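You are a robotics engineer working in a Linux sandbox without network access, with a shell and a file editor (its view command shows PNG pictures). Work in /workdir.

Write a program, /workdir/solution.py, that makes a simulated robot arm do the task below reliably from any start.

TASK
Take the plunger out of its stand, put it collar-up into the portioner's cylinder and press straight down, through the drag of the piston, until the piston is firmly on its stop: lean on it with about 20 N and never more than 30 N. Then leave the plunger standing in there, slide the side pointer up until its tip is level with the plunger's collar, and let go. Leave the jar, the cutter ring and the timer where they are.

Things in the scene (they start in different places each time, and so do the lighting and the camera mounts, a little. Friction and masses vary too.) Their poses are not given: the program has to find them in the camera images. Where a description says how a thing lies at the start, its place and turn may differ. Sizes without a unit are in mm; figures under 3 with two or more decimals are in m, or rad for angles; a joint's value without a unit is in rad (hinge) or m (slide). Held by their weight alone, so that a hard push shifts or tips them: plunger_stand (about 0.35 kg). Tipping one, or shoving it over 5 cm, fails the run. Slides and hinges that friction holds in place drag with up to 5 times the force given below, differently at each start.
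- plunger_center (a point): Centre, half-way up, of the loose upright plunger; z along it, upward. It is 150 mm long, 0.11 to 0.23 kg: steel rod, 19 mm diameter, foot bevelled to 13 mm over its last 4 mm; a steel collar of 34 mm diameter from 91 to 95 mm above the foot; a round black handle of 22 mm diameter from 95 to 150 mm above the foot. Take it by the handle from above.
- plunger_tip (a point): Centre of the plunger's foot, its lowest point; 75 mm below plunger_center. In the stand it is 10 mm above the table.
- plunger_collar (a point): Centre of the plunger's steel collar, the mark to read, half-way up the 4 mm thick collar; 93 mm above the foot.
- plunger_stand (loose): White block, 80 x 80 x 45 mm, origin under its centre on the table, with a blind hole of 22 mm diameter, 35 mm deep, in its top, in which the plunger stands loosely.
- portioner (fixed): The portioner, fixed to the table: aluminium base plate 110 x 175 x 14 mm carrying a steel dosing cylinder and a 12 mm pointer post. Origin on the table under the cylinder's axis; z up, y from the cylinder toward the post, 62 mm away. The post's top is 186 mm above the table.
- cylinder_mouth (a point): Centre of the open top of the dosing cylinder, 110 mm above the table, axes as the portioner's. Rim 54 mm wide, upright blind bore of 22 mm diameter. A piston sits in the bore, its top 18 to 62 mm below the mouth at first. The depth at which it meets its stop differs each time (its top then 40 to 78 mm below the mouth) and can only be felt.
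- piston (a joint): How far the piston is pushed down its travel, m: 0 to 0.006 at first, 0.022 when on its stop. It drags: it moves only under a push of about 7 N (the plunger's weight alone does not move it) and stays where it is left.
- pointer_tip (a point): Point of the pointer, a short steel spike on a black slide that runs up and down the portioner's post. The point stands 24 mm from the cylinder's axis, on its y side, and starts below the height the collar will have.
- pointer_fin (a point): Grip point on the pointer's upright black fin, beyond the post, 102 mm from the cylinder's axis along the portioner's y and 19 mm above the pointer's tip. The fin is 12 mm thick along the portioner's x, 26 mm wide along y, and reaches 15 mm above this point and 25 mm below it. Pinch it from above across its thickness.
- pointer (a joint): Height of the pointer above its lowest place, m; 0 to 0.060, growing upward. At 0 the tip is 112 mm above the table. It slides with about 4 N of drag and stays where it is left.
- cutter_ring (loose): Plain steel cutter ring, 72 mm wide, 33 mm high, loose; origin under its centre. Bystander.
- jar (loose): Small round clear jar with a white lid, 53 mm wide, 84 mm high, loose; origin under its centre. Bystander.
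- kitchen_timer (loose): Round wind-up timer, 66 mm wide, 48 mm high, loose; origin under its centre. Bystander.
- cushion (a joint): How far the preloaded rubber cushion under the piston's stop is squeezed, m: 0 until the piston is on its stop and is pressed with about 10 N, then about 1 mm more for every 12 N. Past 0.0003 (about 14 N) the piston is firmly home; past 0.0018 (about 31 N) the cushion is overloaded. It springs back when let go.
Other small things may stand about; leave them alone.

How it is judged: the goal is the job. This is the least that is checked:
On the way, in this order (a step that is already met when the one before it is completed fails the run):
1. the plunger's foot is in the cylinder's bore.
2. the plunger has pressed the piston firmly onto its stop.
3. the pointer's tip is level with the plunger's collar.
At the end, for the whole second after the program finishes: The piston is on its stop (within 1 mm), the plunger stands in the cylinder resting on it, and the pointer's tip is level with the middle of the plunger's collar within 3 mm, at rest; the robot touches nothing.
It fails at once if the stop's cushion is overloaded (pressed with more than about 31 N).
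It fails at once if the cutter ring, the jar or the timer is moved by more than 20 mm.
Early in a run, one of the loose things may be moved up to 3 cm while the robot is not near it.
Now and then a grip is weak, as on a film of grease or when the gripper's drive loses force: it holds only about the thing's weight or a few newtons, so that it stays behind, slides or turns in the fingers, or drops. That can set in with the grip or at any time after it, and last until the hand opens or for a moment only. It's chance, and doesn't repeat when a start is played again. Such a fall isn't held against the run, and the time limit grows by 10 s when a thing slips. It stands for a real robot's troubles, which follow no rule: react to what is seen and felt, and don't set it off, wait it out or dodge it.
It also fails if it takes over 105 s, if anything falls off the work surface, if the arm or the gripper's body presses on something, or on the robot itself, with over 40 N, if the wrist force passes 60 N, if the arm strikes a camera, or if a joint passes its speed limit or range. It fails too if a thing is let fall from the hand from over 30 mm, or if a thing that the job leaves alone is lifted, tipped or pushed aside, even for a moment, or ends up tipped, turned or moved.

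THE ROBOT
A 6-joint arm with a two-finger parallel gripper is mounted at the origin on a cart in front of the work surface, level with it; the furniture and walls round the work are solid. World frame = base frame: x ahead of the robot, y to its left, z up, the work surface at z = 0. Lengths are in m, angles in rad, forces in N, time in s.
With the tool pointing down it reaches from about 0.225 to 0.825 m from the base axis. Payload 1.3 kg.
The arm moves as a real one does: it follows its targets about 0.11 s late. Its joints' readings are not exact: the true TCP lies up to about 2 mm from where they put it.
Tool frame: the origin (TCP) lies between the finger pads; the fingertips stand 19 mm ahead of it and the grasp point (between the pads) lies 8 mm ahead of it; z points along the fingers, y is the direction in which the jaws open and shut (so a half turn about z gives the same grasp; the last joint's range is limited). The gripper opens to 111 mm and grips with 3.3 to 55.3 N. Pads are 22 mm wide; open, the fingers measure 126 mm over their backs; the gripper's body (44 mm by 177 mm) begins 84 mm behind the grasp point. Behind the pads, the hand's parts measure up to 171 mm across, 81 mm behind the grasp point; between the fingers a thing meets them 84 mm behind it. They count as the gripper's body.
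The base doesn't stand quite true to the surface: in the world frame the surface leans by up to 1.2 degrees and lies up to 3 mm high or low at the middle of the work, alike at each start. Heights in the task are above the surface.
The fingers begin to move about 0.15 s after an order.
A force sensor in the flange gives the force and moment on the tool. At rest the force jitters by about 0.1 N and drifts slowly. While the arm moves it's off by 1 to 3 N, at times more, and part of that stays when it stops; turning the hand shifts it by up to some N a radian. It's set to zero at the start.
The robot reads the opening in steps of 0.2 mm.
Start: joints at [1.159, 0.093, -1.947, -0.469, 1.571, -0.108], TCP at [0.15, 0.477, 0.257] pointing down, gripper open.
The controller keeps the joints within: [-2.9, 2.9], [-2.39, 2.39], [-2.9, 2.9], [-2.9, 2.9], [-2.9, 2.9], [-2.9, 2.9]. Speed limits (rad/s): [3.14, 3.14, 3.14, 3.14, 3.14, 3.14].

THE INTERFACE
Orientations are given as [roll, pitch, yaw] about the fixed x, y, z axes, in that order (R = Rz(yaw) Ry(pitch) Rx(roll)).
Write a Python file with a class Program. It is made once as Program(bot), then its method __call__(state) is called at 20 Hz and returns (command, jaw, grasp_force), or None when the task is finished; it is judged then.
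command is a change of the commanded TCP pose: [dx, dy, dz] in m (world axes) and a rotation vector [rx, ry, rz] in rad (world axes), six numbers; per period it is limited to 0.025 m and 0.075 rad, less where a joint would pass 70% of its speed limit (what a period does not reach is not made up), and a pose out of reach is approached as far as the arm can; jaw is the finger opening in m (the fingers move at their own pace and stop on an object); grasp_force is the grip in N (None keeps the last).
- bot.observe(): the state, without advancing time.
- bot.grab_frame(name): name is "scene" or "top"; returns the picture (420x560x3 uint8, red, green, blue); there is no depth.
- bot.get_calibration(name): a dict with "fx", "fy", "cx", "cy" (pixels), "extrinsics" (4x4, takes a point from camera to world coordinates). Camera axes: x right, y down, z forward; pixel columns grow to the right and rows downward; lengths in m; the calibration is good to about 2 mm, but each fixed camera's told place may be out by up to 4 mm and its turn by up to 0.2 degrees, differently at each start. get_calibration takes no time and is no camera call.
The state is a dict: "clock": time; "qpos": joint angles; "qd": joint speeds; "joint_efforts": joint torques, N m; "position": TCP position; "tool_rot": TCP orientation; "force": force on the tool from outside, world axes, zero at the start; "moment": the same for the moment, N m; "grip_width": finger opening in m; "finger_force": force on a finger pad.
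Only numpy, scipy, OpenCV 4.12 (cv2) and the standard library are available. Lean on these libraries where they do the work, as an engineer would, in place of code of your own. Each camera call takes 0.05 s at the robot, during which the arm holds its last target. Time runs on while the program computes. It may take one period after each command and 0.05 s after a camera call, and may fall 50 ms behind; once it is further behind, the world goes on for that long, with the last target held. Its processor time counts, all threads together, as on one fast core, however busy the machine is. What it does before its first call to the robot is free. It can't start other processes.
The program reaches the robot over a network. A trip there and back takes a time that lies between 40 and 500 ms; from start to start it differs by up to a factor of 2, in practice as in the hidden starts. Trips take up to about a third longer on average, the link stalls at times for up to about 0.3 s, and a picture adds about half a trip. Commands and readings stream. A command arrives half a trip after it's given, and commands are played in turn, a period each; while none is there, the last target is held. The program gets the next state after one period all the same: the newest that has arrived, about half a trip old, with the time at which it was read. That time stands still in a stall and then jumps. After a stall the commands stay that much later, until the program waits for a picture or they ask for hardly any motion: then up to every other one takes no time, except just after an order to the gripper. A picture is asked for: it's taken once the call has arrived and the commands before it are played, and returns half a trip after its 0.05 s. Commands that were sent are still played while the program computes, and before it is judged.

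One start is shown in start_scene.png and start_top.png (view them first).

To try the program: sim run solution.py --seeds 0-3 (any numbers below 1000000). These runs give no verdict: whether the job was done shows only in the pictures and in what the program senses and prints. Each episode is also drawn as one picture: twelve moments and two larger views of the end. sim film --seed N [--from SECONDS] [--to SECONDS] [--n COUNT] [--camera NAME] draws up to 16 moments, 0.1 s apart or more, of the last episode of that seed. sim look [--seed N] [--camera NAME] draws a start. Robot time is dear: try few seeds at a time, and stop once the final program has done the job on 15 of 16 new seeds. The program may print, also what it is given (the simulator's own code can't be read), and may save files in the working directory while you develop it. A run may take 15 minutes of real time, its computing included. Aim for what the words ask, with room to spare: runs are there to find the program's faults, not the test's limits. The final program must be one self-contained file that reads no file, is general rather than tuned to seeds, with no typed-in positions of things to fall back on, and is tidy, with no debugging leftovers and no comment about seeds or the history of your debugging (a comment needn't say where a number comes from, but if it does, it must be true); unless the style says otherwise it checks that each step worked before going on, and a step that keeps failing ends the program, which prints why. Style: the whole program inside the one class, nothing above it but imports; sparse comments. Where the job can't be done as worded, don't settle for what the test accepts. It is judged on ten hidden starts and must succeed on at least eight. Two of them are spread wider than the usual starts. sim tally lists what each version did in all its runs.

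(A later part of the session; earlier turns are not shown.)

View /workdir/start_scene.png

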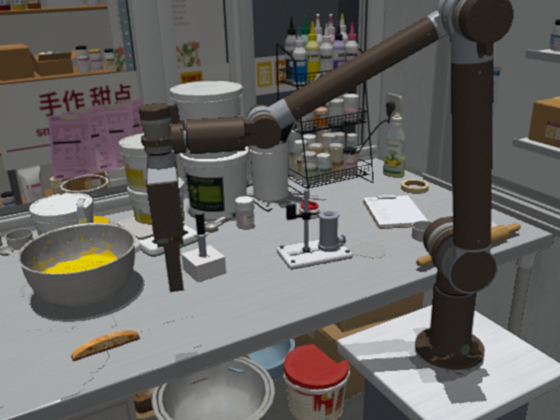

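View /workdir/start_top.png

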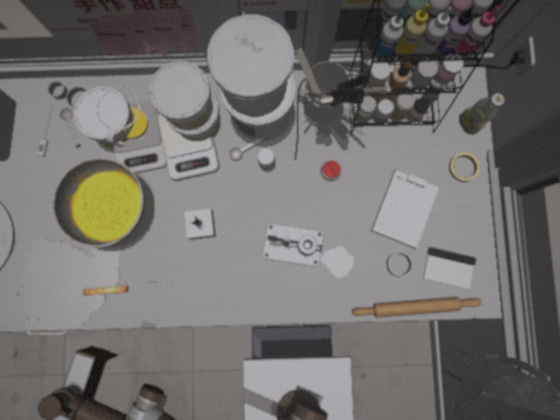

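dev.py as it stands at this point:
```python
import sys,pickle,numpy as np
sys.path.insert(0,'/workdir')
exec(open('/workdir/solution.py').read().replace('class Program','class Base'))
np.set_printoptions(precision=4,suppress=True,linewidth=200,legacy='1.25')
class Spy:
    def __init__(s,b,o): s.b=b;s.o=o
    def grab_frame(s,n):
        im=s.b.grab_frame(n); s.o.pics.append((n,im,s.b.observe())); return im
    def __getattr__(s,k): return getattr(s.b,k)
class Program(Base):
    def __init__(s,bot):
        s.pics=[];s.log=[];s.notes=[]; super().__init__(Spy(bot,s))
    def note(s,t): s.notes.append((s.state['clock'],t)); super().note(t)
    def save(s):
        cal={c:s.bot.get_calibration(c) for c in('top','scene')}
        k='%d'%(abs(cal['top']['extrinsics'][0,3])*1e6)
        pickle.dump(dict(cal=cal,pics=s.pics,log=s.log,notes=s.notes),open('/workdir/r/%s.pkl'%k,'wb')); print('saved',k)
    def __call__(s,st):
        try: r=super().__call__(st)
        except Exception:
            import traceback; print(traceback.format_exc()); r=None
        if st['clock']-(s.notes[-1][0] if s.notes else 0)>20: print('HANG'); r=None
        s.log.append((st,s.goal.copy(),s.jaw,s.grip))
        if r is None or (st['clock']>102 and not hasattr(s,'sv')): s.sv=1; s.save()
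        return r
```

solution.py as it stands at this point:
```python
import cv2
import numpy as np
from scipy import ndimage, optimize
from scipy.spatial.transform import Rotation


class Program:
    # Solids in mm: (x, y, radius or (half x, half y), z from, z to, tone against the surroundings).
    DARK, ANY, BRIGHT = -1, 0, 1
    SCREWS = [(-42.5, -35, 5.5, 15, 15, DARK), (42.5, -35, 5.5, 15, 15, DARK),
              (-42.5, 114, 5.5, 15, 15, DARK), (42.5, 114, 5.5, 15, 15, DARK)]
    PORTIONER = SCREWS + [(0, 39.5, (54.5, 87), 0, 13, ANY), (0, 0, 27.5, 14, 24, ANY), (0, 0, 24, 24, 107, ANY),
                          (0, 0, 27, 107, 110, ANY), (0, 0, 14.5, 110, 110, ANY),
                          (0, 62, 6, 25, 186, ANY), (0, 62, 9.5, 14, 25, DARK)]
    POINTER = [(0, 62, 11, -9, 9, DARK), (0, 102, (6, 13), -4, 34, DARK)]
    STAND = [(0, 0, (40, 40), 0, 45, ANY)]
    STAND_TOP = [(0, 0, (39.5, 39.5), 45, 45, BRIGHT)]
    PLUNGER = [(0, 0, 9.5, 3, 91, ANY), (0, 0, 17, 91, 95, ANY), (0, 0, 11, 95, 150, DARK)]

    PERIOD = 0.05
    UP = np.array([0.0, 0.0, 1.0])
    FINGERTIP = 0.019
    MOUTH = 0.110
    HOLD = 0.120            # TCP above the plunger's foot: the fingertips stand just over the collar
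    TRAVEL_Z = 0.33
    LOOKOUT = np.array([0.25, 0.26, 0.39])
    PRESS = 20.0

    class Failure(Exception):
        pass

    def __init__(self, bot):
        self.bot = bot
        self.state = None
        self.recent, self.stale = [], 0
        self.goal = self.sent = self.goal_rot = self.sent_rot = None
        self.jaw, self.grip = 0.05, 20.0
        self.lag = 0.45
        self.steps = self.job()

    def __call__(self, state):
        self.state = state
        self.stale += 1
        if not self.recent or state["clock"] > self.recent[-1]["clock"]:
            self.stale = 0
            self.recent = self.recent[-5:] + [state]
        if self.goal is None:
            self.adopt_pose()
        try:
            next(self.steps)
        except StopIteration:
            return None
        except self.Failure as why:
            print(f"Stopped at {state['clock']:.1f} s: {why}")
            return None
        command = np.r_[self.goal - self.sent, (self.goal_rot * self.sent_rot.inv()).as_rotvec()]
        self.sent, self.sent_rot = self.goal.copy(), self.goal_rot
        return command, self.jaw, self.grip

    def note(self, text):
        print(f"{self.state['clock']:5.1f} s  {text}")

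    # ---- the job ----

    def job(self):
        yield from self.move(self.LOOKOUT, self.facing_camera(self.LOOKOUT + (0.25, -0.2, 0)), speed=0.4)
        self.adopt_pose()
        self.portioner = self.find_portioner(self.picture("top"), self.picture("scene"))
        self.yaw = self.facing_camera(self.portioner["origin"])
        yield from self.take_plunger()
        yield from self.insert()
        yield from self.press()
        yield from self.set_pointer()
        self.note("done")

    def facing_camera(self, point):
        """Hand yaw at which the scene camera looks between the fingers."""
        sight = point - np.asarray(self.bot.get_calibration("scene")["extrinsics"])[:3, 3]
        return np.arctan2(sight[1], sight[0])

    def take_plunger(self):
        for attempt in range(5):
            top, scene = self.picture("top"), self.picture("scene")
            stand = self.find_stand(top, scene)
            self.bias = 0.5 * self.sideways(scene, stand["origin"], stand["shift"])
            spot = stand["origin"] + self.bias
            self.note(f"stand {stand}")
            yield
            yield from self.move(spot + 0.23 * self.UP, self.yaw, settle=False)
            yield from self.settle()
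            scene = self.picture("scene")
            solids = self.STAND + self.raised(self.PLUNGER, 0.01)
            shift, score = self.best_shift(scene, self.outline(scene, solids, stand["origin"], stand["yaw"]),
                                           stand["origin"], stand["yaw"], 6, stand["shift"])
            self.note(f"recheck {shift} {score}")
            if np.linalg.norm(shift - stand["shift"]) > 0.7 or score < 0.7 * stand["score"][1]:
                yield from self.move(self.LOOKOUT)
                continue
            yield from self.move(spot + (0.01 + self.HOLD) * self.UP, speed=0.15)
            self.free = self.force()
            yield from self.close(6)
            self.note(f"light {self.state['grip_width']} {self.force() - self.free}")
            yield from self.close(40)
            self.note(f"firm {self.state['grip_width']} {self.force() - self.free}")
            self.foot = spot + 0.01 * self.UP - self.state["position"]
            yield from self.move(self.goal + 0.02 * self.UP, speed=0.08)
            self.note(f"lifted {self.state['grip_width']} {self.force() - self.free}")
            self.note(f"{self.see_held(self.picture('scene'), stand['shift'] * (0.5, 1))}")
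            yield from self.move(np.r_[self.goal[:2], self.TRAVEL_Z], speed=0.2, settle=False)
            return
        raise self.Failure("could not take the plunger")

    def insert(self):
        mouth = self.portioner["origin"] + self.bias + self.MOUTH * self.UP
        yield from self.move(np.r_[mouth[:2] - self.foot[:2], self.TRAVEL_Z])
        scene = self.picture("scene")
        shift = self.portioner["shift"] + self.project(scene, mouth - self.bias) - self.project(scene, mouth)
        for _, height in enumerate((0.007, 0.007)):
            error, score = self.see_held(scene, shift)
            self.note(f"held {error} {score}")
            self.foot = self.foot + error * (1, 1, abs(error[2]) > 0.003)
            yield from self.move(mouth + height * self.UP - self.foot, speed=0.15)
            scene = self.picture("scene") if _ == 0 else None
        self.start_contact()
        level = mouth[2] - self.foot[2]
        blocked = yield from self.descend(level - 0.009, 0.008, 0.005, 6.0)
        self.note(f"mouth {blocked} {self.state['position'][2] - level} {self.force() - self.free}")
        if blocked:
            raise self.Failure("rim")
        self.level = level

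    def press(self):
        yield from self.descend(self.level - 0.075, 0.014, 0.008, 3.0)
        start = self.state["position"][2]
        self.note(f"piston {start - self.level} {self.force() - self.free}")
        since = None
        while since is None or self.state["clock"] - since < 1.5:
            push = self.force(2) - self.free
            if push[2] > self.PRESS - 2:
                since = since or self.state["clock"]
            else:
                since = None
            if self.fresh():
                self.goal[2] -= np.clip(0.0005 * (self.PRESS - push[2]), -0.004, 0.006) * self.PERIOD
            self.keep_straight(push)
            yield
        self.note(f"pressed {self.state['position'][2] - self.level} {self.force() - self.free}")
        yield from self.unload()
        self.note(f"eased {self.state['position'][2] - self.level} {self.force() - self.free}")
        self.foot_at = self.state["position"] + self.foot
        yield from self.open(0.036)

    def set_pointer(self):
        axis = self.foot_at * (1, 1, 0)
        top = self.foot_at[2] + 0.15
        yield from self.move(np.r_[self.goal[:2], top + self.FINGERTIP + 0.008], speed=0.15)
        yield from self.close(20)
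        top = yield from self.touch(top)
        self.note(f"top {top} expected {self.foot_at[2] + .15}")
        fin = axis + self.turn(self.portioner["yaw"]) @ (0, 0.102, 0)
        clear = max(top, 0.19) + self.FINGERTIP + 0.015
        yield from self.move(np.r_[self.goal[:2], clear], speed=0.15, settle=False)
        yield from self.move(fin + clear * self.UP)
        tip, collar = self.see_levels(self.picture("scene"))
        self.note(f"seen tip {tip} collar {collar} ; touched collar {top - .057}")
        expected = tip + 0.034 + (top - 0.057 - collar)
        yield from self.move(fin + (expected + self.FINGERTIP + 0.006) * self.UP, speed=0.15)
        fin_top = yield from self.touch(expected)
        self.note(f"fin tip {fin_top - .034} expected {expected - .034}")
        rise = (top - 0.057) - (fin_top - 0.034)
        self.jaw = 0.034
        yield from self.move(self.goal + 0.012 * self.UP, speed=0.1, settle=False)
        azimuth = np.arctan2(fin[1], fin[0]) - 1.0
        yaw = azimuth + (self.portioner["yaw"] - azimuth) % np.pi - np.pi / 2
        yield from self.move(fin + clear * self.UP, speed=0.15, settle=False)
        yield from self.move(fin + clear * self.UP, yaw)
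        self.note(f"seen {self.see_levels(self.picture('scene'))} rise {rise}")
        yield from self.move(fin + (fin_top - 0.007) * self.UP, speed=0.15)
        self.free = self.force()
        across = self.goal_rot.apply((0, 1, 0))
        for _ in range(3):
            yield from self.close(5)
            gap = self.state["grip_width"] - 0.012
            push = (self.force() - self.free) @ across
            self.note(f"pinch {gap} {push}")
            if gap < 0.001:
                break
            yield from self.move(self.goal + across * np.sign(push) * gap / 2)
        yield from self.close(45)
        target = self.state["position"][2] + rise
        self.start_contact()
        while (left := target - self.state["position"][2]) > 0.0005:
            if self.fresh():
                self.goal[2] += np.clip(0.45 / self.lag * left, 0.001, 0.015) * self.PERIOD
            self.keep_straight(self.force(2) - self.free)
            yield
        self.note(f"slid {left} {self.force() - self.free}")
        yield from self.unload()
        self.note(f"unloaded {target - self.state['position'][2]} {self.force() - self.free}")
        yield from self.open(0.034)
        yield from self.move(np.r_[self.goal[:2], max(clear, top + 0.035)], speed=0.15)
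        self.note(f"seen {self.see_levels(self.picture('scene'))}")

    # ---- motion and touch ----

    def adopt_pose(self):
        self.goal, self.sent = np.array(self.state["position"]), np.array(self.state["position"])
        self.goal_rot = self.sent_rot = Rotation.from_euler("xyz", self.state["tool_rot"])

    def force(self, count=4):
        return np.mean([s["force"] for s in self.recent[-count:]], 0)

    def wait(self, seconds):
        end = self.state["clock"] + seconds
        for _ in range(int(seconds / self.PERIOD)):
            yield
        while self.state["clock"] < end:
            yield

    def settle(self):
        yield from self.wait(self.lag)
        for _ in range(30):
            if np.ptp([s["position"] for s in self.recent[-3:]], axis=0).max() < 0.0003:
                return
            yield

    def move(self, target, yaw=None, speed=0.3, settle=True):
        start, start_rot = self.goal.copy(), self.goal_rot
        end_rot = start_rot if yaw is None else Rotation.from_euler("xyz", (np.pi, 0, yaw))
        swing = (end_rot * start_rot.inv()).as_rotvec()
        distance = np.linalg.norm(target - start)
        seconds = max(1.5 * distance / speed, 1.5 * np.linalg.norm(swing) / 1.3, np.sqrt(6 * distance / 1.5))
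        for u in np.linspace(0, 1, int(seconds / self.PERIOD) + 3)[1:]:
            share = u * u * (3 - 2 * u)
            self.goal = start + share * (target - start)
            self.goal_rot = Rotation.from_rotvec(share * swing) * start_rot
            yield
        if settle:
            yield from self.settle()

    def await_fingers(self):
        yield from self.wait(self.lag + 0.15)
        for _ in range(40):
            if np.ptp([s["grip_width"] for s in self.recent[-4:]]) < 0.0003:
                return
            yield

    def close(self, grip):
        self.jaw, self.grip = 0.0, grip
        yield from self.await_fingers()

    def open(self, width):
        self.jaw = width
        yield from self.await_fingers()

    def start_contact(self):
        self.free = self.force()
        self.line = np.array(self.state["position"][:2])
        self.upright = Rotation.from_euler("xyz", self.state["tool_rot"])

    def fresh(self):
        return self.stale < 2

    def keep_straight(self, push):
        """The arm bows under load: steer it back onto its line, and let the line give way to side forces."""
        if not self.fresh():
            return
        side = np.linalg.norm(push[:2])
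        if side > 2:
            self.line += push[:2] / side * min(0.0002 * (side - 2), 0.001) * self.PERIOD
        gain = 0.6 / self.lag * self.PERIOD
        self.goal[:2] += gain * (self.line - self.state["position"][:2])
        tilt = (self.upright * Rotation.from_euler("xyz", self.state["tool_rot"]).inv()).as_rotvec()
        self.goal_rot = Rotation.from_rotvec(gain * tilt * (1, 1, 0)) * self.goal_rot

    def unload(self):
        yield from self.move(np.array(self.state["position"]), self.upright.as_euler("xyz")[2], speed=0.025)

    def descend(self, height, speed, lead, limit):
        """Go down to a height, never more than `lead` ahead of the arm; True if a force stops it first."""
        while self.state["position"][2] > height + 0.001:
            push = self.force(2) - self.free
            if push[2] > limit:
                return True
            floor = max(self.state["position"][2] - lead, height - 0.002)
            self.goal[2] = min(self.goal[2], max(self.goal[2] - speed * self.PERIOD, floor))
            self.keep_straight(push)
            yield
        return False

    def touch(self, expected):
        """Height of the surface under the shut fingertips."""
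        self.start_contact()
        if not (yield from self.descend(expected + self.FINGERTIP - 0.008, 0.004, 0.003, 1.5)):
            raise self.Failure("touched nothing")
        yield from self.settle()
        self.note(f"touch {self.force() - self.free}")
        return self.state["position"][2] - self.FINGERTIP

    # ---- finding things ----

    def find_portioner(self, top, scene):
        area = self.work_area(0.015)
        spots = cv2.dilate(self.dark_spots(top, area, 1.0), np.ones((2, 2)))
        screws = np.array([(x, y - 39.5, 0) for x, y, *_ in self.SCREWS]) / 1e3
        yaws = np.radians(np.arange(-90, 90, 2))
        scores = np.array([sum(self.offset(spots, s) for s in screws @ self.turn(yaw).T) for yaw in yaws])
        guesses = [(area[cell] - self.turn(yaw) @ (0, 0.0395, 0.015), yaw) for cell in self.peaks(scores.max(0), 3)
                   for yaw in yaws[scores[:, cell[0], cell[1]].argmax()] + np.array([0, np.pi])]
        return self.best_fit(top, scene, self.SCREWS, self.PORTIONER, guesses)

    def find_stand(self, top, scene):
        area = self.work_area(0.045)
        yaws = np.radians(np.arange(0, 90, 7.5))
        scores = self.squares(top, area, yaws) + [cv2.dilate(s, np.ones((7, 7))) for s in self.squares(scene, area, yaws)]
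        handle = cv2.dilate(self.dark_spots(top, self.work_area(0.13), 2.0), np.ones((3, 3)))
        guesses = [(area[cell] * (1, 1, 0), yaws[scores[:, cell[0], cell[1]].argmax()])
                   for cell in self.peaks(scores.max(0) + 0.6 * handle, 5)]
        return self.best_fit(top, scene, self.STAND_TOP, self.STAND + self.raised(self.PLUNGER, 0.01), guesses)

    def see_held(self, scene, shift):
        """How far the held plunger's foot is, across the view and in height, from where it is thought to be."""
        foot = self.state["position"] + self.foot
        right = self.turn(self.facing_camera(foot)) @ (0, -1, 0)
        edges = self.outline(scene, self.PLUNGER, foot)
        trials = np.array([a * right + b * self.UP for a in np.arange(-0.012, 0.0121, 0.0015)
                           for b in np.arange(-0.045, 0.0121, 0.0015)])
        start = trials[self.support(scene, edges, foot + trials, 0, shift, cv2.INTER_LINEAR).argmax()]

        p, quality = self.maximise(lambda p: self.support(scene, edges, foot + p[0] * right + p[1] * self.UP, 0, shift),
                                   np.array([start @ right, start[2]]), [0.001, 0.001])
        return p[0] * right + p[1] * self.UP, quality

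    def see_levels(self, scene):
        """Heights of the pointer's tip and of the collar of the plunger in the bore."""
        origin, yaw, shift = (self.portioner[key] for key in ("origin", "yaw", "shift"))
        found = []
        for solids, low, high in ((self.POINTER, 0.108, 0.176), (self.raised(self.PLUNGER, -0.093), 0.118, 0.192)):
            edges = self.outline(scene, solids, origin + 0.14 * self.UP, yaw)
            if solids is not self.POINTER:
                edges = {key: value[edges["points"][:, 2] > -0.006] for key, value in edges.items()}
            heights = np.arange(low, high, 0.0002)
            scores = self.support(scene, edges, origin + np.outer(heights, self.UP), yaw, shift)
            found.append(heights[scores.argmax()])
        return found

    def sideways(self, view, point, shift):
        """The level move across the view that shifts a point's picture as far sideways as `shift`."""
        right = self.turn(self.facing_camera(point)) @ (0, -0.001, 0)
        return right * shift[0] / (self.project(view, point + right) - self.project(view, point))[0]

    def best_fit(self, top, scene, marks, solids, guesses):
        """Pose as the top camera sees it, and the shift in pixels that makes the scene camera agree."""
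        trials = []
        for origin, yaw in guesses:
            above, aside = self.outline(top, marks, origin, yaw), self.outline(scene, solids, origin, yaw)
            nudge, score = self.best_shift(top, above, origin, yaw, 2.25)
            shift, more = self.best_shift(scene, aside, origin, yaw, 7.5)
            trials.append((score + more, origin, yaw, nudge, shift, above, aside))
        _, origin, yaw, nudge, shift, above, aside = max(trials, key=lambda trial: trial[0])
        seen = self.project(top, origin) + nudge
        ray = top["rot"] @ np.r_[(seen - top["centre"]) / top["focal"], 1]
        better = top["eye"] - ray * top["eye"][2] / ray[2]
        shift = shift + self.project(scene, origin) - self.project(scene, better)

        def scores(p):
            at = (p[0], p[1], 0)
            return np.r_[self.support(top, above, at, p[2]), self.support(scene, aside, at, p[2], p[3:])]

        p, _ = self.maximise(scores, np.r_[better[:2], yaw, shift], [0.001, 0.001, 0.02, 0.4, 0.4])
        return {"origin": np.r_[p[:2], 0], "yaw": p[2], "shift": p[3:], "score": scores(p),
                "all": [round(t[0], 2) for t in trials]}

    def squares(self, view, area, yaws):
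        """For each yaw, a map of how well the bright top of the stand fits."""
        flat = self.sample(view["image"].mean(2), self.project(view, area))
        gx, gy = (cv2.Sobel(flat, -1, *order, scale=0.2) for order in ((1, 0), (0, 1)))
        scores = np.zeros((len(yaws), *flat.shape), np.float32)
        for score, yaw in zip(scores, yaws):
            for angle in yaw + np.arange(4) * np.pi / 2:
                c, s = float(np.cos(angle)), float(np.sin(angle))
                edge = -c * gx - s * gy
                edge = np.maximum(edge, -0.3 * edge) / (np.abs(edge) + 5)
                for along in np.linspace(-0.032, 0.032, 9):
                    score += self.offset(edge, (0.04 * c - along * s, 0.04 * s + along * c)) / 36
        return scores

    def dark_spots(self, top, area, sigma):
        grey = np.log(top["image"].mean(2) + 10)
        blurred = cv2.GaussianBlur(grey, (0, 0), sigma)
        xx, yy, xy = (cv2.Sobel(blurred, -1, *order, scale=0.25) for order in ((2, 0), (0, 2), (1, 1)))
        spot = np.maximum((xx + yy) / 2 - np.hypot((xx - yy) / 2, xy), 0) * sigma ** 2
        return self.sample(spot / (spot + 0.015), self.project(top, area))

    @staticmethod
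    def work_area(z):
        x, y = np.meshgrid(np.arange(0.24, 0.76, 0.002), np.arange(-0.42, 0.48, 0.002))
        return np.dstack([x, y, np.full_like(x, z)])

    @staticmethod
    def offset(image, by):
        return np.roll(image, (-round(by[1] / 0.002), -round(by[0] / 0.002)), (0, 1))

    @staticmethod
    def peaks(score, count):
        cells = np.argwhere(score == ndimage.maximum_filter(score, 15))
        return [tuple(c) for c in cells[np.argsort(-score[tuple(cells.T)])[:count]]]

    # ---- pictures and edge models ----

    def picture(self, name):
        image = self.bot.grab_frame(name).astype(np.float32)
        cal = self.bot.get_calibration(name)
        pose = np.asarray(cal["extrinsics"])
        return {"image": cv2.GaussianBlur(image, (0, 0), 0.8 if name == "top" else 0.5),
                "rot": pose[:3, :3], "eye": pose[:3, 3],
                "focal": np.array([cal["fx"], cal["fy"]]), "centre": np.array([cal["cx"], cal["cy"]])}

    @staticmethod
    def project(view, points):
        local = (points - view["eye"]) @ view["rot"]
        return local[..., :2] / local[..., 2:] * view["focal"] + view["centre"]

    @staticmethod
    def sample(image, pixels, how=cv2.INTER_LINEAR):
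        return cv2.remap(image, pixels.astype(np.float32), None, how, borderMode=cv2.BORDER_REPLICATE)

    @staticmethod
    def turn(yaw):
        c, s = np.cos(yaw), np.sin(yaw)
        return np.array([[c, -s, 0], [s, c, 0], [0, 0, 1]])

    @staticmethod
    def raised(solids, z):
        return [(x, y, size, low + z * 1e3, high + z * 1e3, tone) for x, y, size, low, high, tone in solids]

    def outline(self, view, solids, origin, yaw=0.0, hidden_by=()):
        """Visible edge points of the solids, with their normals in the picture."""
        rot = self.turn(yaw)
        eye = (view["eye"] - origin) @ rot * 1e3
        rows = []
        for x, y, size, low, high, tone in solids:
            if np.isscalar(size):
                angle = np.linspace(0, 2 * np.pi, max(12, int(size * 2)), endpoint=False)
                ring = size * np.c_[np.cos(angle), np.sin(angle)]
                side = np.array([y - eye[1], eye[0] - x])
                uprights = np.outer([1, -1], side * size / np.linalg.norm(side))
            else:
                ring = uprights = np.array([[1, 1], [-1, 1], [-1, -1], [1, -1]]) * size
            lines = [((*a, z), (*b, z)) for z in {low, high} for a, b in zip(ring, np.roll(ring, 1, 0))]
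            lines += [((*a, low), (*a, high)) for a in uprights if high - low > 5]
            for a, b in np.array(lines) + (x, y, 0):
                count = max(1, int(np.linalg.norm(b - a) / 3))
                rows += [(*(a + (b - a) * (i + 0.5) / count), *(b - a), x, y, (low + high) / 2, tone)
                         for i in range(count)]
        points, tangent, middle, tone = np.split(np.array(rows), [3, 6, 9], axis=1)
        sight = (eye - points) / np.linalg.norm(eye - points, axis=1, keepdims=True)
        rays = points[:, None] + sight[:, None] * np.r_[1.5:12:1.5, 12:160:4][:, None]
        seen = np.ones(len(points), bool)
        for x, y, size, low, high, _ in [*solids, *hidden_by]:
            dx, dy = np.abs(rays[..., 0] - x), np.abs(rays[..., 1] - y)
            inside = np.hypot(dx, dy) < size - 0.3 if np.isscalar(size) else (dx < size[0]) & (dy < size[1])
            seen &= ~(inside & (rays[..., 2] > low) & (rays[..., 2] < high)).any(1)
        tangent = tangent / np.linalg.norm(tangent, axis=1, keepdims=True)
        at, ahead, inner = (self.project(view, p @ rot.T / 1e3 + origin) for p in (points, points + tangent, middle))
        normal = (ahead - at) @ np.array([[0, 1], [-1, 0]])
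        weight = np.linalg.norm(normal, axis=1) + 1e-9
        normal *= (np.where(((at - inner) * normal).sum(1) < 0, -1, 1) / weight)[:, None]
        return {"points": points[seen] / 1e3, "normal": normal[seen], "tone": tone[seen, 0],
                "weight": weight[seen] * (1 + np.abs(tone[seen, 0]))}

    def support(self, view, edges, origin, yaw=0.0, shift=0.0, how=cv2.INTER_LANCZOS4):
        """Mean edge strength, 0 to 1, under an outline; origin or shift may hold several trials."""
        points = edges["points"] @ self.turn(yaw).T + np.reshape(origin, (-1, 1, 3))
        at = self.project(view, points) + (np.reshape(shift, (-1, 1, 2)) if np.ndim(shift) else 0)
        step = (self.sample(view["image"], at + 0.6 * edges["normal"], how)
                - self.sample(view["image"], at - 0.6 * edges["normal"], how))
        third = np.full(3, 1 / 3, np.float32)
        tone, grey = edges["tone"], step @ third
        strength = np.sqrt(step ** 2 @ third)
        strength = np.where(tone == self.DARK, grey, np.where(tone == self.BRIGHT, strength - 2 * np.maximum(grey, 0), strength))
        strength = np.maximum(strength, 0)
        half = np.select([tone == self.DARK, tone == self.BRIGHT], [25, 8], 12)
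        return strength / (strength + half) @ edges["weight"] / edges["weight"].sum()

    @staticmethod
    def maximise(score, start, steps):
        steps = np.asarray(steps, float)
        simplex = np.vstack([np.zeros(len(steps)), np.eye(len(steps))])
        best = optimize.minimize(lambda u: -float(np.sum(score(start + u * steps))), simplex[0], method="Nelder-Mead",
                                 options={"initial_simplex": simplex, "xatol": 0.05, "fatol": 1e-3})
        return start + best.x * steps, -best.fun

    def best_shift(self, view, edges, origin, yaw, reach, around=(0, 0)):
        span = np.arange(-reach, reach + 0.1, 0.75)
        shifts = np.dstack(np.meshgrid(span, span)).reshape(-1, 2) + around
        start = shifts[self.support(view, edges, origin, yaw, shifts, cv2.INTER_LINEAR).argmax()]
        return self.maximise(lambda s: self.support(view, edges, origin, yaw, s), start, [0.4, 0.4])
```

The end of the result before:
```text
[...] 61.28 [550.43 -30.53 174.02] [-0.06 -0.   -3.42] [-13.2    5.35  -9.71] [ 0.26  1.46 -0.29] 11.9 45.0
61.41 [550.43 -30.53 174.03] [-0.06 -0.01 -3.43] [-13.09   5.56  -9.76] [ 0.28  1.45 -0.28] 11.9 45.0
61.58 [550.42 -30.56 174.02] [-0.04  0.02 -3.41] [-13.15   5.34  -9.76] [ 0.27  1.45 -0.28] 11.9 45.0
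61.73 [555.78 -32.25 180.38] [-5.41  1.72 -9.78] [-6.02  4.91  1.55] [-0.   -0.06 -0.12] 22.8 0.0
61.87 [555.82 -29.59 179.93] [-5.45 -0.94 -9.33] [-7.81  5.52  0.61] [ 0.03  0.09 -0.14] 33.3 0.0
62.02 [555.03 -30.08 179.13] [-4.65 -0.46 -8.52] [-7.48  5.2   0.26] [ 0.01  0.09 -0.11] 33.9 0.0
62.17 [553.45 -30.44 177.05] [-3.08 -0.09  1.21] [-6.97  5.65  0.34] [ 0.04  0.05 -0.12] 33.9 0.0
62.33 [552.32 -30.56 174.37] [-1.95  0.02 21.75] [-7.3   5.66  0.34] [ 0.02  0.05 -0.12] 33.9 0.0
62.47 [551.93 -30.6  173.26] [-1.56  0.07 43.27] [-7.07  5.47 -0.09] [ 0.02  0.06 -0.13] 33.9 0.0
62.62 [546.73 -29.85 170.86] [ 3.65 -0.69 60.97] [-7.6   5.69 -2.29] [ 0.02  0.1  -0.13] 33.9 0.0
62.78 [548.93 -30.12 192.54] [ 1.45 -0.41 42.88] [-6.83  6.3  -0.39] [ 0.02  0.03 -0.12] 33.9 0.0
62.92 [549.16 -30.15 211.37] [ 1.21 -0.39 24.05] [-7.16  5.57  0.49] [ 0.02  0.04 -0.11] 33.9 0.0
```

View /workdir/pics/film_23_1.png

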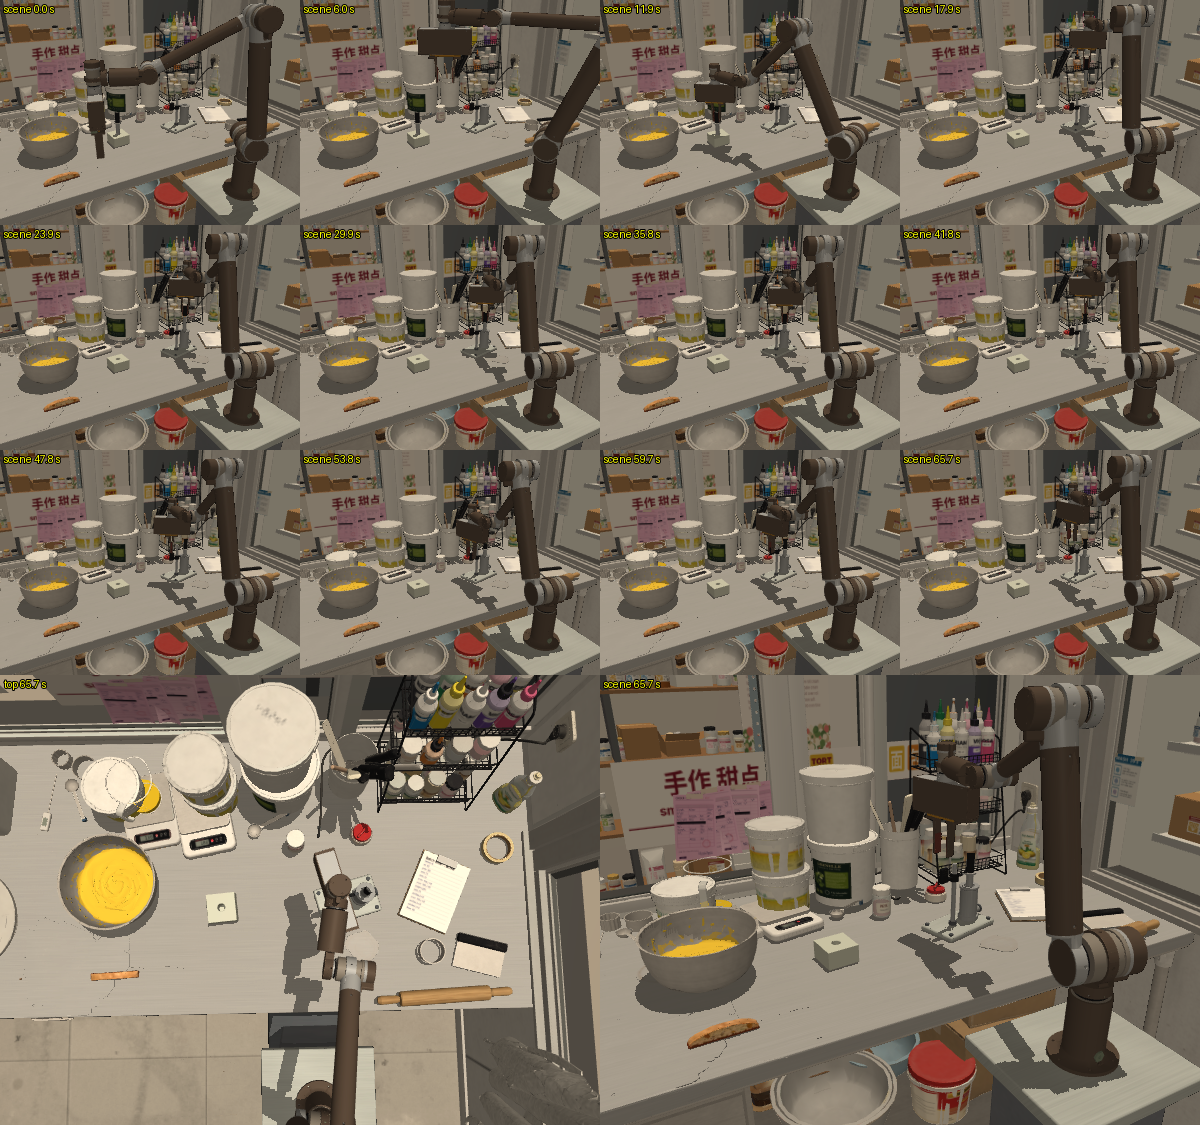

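```bash
cd /workdir; python3 - <<'E'
s=open('solution.py').read()
def sub(a,b,new):
    global s
    i=s.index(a); j=s.index(b,i); s=s[:i]+new+s[j:]
sub('    # ---- the job','    # ---- motion and touch','''    # ---- the job ----

    def job(self):
        self.yaw = self.facing_camera(self.LOOKOUT + (0.25, -0.2, 0))
        yield from self.move(self.LOOKOUT, self.yaw, speed=0.4)
        self.adopt_pose()
        views = self.look()
        self.portioner = self.find_portioner(*views)
        self.yaw = self.facing_camera(self.portioner["origin"])
        self.bias = 0.5 * self.sideways(views[1], self.portioner["origin"], self.portioner["shift"])
        self.note(f"portioner {self.portioner}")
        yield from self.take_from_stand(views)
        yield from self.insert()
        yield from self.press()
        collar = yield from self.feel_collar()
        yield from self.set_pointer(collar)
        self.note("done")

    def facing_camera(self, point):
        """Hand yaw at which the scene camera looks between the fingers."""
        sight = point - np.asarray(self.bot.get_calibration("scene")["extrinsics"])[:3, 3]
        return np.arctan2(sight[1], sight[0])

    def look(self):
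        top = self.picture("top")
        before = self.bot.observe()["clock"]
        scene = self.picture("scene")
        self.note(f"lag {self.bot.observe()['clock'] - before}")
        return top, scene

    def holding(self):
        return self.state["grip_width"] > 0.018

    def take_from_stand(self, views):
        for attempt in range(5):
            stand = self.find_stand(*views)
            self.note(f"stand {stand}")
            spot = stand["origin"] + self.bias
            self.jaw = 0.05
            yield from self.move(spot + 0.20 * self.UP, self.yaw)
            scene = self.picture("scene")
            solids = self.STAND + self.raised(self.PLUNGER, 0.01)
            shift, score = self.best_shift(scene, self.outline(scene, solids, stand["origin"], stand["yaw"]),
                                           stand["origin"], stand["yaw"], 6, stand["shift"])
            self.note(f"recheck {shift - stand['shift']} {score}")
            if np.linalg.norm(shift - stand["shift"]) < 0.7 and score > 0.7 * stand["score"][1]:
                for _ in range(3):
                    yield from self.move(spot + (0.01 + self.HOLD) * self.UP, speed=0.15)
                    self.free = self.force()
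                    yield from self.close(40)
                    self.note(f"firm {self.state['grip_width']} {self.force() - self.free}")
                    self.foot = spot + 0.01 * self.UP - self.state["position"]
                    yield from self.move(self.goal + 0.025 * self.UP, speed=0.08)
                    error, score = self.see_held(self.picture("scene"), stand["shift"] * (0.5, 1))
                    self.note(f"lifted {self.state['grip_width']} {self.force() - self.free} {error} {score} {self.state['finger_force']}")
                    if self.holding() and error[2] > -0.007:
                        yield from self.move(np.r_[self.goal[:2], self.TRAVEL_Z], speed=0.25, settle=False)
                        return
                    self.note("SLIP at lift")
                    yield from self.move(self.goal + min(-0.025 - error[2], 0) * self.UP, speed=0.08)
                    yield from self.open(0.05)
            yield from self.move(self.goal + 0.08 * self.UP, settle=False)
            yield from self.move(self.LOOKOUT, speed=0.4)
            views = self.look()
        raise self.Failure("could not take the plunger")

    def insert(self):
        mouth = self.portioner["origin"] + self.bias + self.MOUTH * self.UP
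        yield from self.move(np.r_[mouth[:2] - self.foot[:2], self.TRAVEL_Z])
        for _ in range(2):
            scene = self.picture("scene")
            shift = self.portioner["shift"] + self.project(scene, mouth - self.bias) - self.project(scene, mouth)
            error, score = self.see_held(scene, shift)
            self.note(f"held {error} {score} {self.state['grip_width']} {self.state['finger_force']}")
            if not self.holding():
                raise self.Failure("DROPPED")
            self.foot = self.foot + error * (1, 1, abs(error[2]) > 0.004) / (1 + _)
            yield from self.move(mouth + 0.007 * self.UP - self.foot, speed=0.15, settle=not _)
        self.start_contact()
        self.line = self.goal[:2].copy()
        self.level = mouth[2] - self.foot[2]
        blocked = yield from self.descend(self.level - 0.011, 0.009, 0.006, 6.0)
        self.note(f"mouth {blocked} {self.state['position'][2] - self.level} {self.force() - self.free}")
        if blocked:
            raise self.Failure("rim")

    def press(self):
        yield from self.descend(self.level - 0.075, 0.016, 0.009, 3.0)
        start = self.state["position"][2]
        self.note(f"piston {start - self.level} {self.force() - self.free}")
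        since = None
        while since is None or self.state["clock"] - since < 1.0:
            push = self.force(2) - self.free
            if push[2] > self.PRESS - 2:
                since = since or self.state["clock"]
            else:
                since = None
            far = start - self.state["position"][2] < 0.009
            if self.fresh():
                self.goal[2] -= np.clip((0.0008 if far else 0.00035) * (self.PRESS - push[2]), -0.004, 0.007) * self.PERIOD
            self.keep_straight(push)
            yield
        self.note(f"pressed {self.state['position'][2] - self.level} travel {start - self.state['position'][2]} {self.force() - self.free}")
        yield from self.unload()
        self.note(f"eased {self.state['position'][2] - self.level} {self.force() - self.free}")

    def feel_collar(self):
        self.axis = (self.state["position"] + self.foot) * (1, 1, 0)
        expected = self.state["position"][2] + self.foot[2] + 0.095
        yield from self.open(0.026)
        yield from self.move(np.r_[self.state["position"][:2], self.state["position"][2] + 0.001])
        top = yield from self.touch(expected)
        self.note(f"collar {top - .002} expected {expected - .002}")
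        self.jaw = 0.034
        return top - 0.002

    def set_pointer(self, collar):
        fin = self.axis + self.turn(self.portioner["yaw"]) @ (0, 0.102, 0)
        clear = max(collar + 0.057, 0.186) + self.FINGERTIP + 0.015
        yield from self.move(np.r_[self.goal[:2], clear], speed=0.2, settle=False)
        yield from self.wait(0.15)
        self.jaw = 0.0
        if hasattr(self, "verify"):
            yield from self.verify(collar, clear)
        yield from self.move(fin + clear * self.UP)
        tip, seen_collar = self.see_levels(self.picture("scene"))
        self.note(f"seen tip {tip} collar {seen_collar} ; touched collar {collar}")
        tip += collar - seen_collar
        azimuth = np.arctan2(fin[1], fin[0]) - 1.0
        yaw = azimuth + (self.portioner["yaw"] - azimuth) % np.pi - np.pi / 2
        margin = 0.006
        for attempt in range(5):
            yield from self.move(fin + (tip + 0.034 + self.FINGERTIP + margin) * self.UP, speed=0.15)
            tip = (yield from self.touch(tip + 0.034)) - 0.034
            self.note(f"tip {tip} collar - tip {collar - tip}")
            if abs(collar - tip) < 0.0013:
                yield from self.move(np.r_[fin[:2], max(clear, self.goal[2] + 0.02)], speed=0.15)
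                self.note(f"seen {self.see_levels(self.picture('scene'))}")
                return
            above = fin + (tip + 0.034 + self.FINGERTIP + 0.012) * self.UP
            yield from self.move(above, speed=0.1, settle=False)
            self.jaw = 0.034
            if attempt == 0:
                yield from self.move(np.r_[fin[:2], max(above[2], clear - 0.05)], yaw, settle=False)
            else:
                yield from self.await_fingers()
            yield from self.move(fin + (tip + 0.027) * self.UP, speed=0.15)
            yield from self.pinch_fin()
            fin = self.state["position"] * (1, 1, 0)
            yield from self.slide(collar + 0.0003 - tip)
            yield from self.open(0.03)
            yield from self.move(fin + (max(collar, tip) + 0.034 + self.FINGERTIP + 0.008) * self.UP, speed=0.15)
            self.jaw = 0.0
            seen = self.see_levels(self.picture("scene"))
            self.note(f"seen {seen}")
            tip, margin = collar, 0.003
        raise self.Failure("the pointer will not stay level with the collar")

    def pinch_fin(self):
        """Close lightly and shift the hand until both fingers meet the fin, then grip."""
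        self.free = self.force()
        across = self.goal_rot.apply((0, 1, 0))
        for _ in range(4):
            yield from self.close(5)
            gap = self.state["grip_width"] - 0.012
            push = (self.force() - self.free) @ across
            self.note(f"pinch {gap} {push}")
            if gap < 0.001:
                break
            yield from self.move(self.goal + across * np.sign(push) * gap / 2)
        self.grip = 45
        yield from self.wait(0.2)

    def slide(self, rise):
        target, sense = self.state["position"][2] + rise, np.sign(rise)
        self.upright = self.goal_rot
        while (left := sense * (target - self.state["position"][2])) > 0.0006:
            push = self.force(2) - self.free
            if self.fresh():
                self.goal[2] += sense * np.clip(0.45 / self.lag * left, 0.0015, 0.02) * self.PERIOD
            yield
        self.note(f"slid {left} {self.force() - self.free}")
        yield from self.unload()
        self.note(f"unloaded {target - self.state['position'][2]} {self.force() - self.free}")

''')
sub('    def unload','    def descend','''    def unload(self):
        """Take the load off the hand, so that it does not jump when the fingers open."""
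        yield from self.move(np.array(self.state["position"]), self.upright.as_euler("xyz")[2], speed=0.03, settle=False)
        for _ in range(60):
            push = self.force(2) - self.free
            if abs(push[2]) < 4:
                break
            if self.fresh():
                self.goal[2] += np.clip(0.0003 * push[2], -0.003, 0.003) * self.PERIOD
            yield

''')
sub('    def touch','    # ---- finding','''    def touch(self, expected):
        """Height of the surface under the fingertips."""
        self.start_contact()
        if not (yield from self.descend(expected + self.FINGERTIP - 0.008, 0.003, 0.0025, 1.2)):
            raise self.Failure("touched nothing")
        lowest, peak = self.state["position"][2], 0
        self.goal[2] = lowest
        for _ in self.wait(self.lag):
            lowest = min(lowest, self.state["position"][2])
            peak = max(peak, self.force(1)[2] - self.free[2])
            yield
        self.note(f"touch {peak} {self.goal[2] - lowest} {self.force() - self.free}")
        return lowest - self.FINGERTIP

''')
open('solution.py','w').write(s)
d=open('dev.py').read().replace("    def save(s)","""    def verify(s,collar,clear):
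        yield from s.move(np.r_[s.goal[:2],collar+.057+.019+.004])
        top=yield from s.touch(collar+.057)
        s.note(f'VERIFY top-based minus collar-based {top-.057-collar}')
        yield from s.move(np.r_[s.goal[:2],clear],settle=False)
    def save(s)""")
d=d.replace("def note(s,t): s.notes","def note(s,t):\n        import re; t=re.sub(r'(\\.\\d{4})\\d+',r'\\1',t)\n        s.notes")
open('dev.py','w').write(d)
E
sim run dev.py --seeds 2-5
```

```text
seed 2: ran (72.93 s, 0.97 s of it while the program computed)
  peaks (forces smoothed over 0.04 s; joint_speed as a share of its limit): {'wrist_N': 17.7, 'joint_speed': 0.39}
  printed:
      2.5 s  lag 0.3833
      2.5 s  portioner {'origin': array([0.4777, 0.1558, 0.    ]), 'yaw': -0.2443, 'shift': array([-0.3112,  3.097 ]), 'score': array([0.4885, 0.5718]), 'all': [1.06, 0.89, 0.55, 0.58, 0.51, 0.56]}
      2.5 s  stand {'origin': array([ 0.5734, -0.0471,  0.    ]), 'yaw': 1.4103, 'shift': array([-0.2427,  2.8522]), 'score': array([0.7242, 0.5227]), 'all': [1.24, 0.63, 0.68, 0.6, 0.49]}
      7.2 s  recheck [0. 0.] 0.5383
      9.8 s  firm 0.0212 [-0.3934  0.3105  0.3197]
     10.9 s  lifted 0.0212 [-0.7368  0.3497 -1.4028] [0.0009 0.0014 0.0017] 0.4552 39.9420
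     14.2 s  held [0.0002 0.0004 0.0002] 0.4462 0.0212 39.9414
     16.1 s  held [0.0006 0.0013 0.    ] 0.4279 0.0212 39.9416
     19.1 s  mouth False -0.0108 [ 0.048   0.2665 -0.2188]
     22.3 s  piston -0.0548 [-0.2431 -0.1876  1.6636]
     34.6 s  pressed -0.0720 travel 0.0171 [ 1.7816  0.0338 18.23  ]
     37.9 s  eased -0.0710 [1.0401 0.1535 4.6695]
     45.9 s  touch 5.4886 9.3391e-05 [-0.324  -0.6013  5.0245]
     45.9 s  collar 0.1297 expected 0.1319
     50.4 s  touch 6.1887 9.1905e-05 [-0.0684  0.295   5.8028]
     50.4 s  VERIFY top-based minus collar-based -6.2677e-05
     52.0 s  seen tip 0.1168 collar 0.1340 ; touched collar 0.1297
     55.8 s  touch 6.1176 0.0001 [-4.0422 -1.9357  6.0745]
     55.8 s  tip 0.1147 collar - tip 0.0149
     59.8 s  pinch 0.0001 8.7572
     62.6 s  slid 0.0005 [  7.6168   6.856  -12.8321]
     63.8 s  unloaded 0.0002 [ 2.2768  2.1792 -4.1277]
     65.9 s  seen [0.1306, 0.1332]
     69.7 s  touch 5.3693 0.0001 [-3.3316 -1.4505  4.9922]
     69.7 s  tip 0.1295 collar - tip 0.0001
     71.0 s  seen [0.1318, 0.1332]
     71.0 s  done
    saved 418330
seed 3: ran (71.17 s, 1.05 s of it while the program computed)
  peaks (forces smoothed over 0.04 s; joint_speed as a share of its limit): {'wrist_N': 17.53, 'joint_speed': 0.4}
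  printed:
      2.6 s  lag 0.5
      2.6 s  portioner {'origin': array([ 0.5084, -0.1147,  0.    ]), 'yaw': 0.0504, 'shift': array([-2.0097, -0.1457]), 'score': array([0.5184, 0.6576]), 'all': [1.16, 0.97, 0.51, 0.5, 0.26, 0.27]}
      2.6 s  stand {'origin': array([0.5174, 0.247 , 0.    ]), 'yaw': 1.1597, 'shift': array([-1.9807, -0.2866]), 'score': array([0.7603, 0.6422]), 'all': [1.4, 0.49, 0.5, 0.6, 0.5]}
      7.5 s  recheck [ 0.0545 -0.0413] 0.6121
     10.2 s  firm 0.0212 [-0.0101  0.0794  0.1725]
     11.7 s  lifted 0.0212 [-0.7875 -0.2603 -1.7991] [0.0002 0.0005 0.0022] 0.4310 39.9490
     15.8 s  held [-0.0004 -0.0006  0.0039] 0.3923 0.0212 39.9483
     17.9 s  held [-0.0001 -0.0002  0.0002] 0.4088 0.0212 39.9485
     20.9 s  mouth False -0.0101 [-0.1736 -0.0915  0.0101]
     23.1 s  piston -0.0385 [-0.4226  0.3418  1.8337]
     31.1 s  pressed -0.0597 travel 0.0212 [-0.9643 -0.1832 18.5299]
     34.1 s  eased -0.0588 [ 0.906  -0.3424  4.4907]
     42.3 s  touch 5.1977 0.0001 [-0.7256 -0.8429  5.1535]
     42.3 s  collar 0.1429 expected 0.1441
     47.0 s  touch 5.2092 0.0001 [-0.0949 -0.1732  5.3156]
     47.0 s  VERIFY top-based minus collar-based 0.0001
     48.7 s  seen tip 0.1160 collar 0.1452 ; touched collar 0.1429
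     53.8 s  touch 7.0007 0.0001 [-5.5974  0.4989  6.9086]
     53.8 s  tip 0.1137 collar - tip 0.0292
     57.5 s  pinch 0.0001 8.2563
     60.5 s  slid 0.0004 [ 8.1577 -0.1677 -9.7076]
     61.4 s  unloaded -1.7955e-05 [ 3.0242  0.3821 -5.0992]
     63.6 s  seen [0.1460, 0.1484]
     67.7 s  touch 6.9781 0.0001 [-5.3857  0.7647  6.9807]
     67.7 s  tip 0.1423 collar - tip 0.0006
     69.1 s  seen [0.1448, 0.1484]
     69.1 s  done
    saved 433782
seed 4: ran (72.45 s, 1.09 s of it while the program computed)
  peaks (forces smoothed over 0.04 s; joint_speed as a share of its limit): {'wrist_N': 22.88, 'joint_speed': 0.4}
  printed:
      2.5 s  lag 0.3999
      2.5 s  portioner {'origin': array([0.5547, 0.0988, 0.    ]), 'yaw': -0.2517, 'shift': array([-1.149 ,  0.3507]), 'score': array([0.5114, 0.6283]), 'all': [1.13, 0.98, 0.56, 0.61, 0.49, 0.49]}
      2.5 s  stand {'origin': array([ 0.6265, -0.1399,  0.    ]), 'yaw': 1.1294, 'shift': array([-1.8511,  0.385 ]), 'score': array([0.5373, 0.5784]), 'all': [1.1, 0.48, 0.46, 0.6, 0.54]}
      7.9 s  recheck [-0.0508  0.171 ] 0.5159
     10.4 s  firm 0.0212 [ 0.1294 -0.095  -0.4439]
     11.8 s  lifted 0.0212 [-0.6874  0.4201 -2.3702] [-0.     -0.      0.0019] 0.4376 39.9984
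     15.2 s  held [0.0011 0.0022 0.0007] 0.3996 0.0212 39.9985
     17.2 s  held [-0.0003 -0.0007  0.0012] 0.4122 0.0212 39.9987
     20.1 s  mouth False -0.0103 [ 0.0866  0.074  -0.1269]
     22.5 s  piston -0.0426 [-0.2263  0.1202  2.1969]
     32.2 s  pressed -0.0597 travel 0.0171 [ 0.1336 -0.396  18.3928]
     35.8 s  eased -0.0586 [1.092  0.1034 4.1969]
     45.0 s  touch 3.9915 0.0001 [-0.1676  0.4981  4.1643]
     45.0 s  collar 0.1413 expected 0.1443
     49.4 s  touch 4.7503 0.0001 [-0.2649  0.0133  4.5846]
     49.4 s  VERIFY top-based minus collar-based 0.0003
     51.0 s  seen tip 0.1176 collar 0.1444 ; touched collar 0.1413
     55.3 s  touch 5.5962 0.0001 [-4.2812 -0.9138  5.4892]
     55.3 s  tip 0.1156 collar - tip 0.0257
     59.5 s  pinch 0.0003 -8.9513
     62.9 s  slid 0.0005 [ 17.2318   5.5945 -12.9795]
     63.8 s  unloaded 0.0003 [ 7.2999  2.4317 -5.8319]
     65.6 s  seen [0.1434, 0.1454]
     69.2 s  touch 4.9144 0.0001 [-3.8794 -0.6878  4.8691]
     69.2 s  tip 0.1415 collar - tip -0.0001
     70.5 s  seen [0.1440, 0.1454]
     70.5 s  done
    saved 435395
seed 5: ran (69.23 s, 0.71 s of it while the program computed)
  peaks (forces smoothed over 0.04 s; joint_speed as a share of its limit): {'wrist_N': 17.3, 'joint_speed': 0.39}
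  printed:
      2.5 s  lag 0.4500
      2.5 s  portioner {'origin': array([ 0.4233, -0.0846,  0.    ]), 'yaw': -0.1285, 'shift': array([-1.6406, -0.0858]), 'score': array([0.5041, 0.7123]), 'all': [1.21, 1.0, 0.23, 0.22, 0.37, 0.39]}
      2.5 s  stand {'origin': array([0.5516, 0.1701, 0.    ]), 'yaw': 0.8522, 'shift': array([-1.9086,  0.3571]), 'score': array([0.4948, 0.629 ]), 'all': [1.09, 0.49, 0.63, 0.54, 0.46]}
      7.2 s  recheck [ 0.1297 -0.0732] 0.5960
      9.8 s  firm 0.0212 [0.2939 0.2334 0.1551]
     10.9 s  lifted 0.0212 [-0.7558 -0.2389 -2.357 ] [0.001  0.0022 0.0035] 0.4542 39.9411
     14.7 s  held [ 0.0013  0.0017 -0.0007] 0.3976 0.0212 39.9413
     17.0 s  held [-0.0007 -0.0009  0.0016] 0.5114 0.0212 39.9411
     20.0 s  mouth False -0.0104 [ 0.3445 -0.2156 -0.0628]
     22.8 s  piston -0.0491 [-0.1715  0.0486  1.7905]
     30.0 s  pressed -0.0697 travel 0.0206 [-0.2724  0.0901 18.7618]
     32.6 s  eased -0.0687 [ 1.6305 -0.8993  4.4335]
     40.5 s  touch 5.7820 0.0002 [-1.0907 -0.4429  5.4184]
     40.5 s  collar 0.1324 expected 0.1342
     45.0 s  touch 6.0331 9.2353e-05 [-0.2824  0.1161  5.6651]
     45.0 s  VERIFY top-based minus collar-based -1.0440e-05
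     46.8 s  seen tip 0.1162 collar 0.1330 ; touched collar 0.1324
     52.5 s  touch 7.7522 0.0001 [-5.5624  0.5045  7.5761]
     52.5 s  tip 0.1131 collar - tip 0.0193
     56.5 s  pinch 0.0001 7.4949
     59.0 s  slid 0.0005 [ 11.5034   0.1573 -13.0523]
     60.0 s  unloaded 0.0001 [ 4.1566  0.7516 -4.7381]
     62.2 s  seen [0.1348, 0.1346]
     65.9 s  touch 7.9098 0.0001 [-5.5088  0.7059  7.6792]
     65.9 s  tip 0.1324 collar - tip 4.9251e-05
     67.3 s  seen [0.1350, 0.1346]
     67.3 s  done
    saved 409384
seed 2 drawn, picture: /workdir/pics/film_27_2.png
seed 3 drawn, picture: /workdir/pics/film_27_3.png
seed 4 drawn, picture: /workdir/pics/film_27_4.png
seed 5 drawn, picture: /workdir/pics/film_27_5.png
4 run
```

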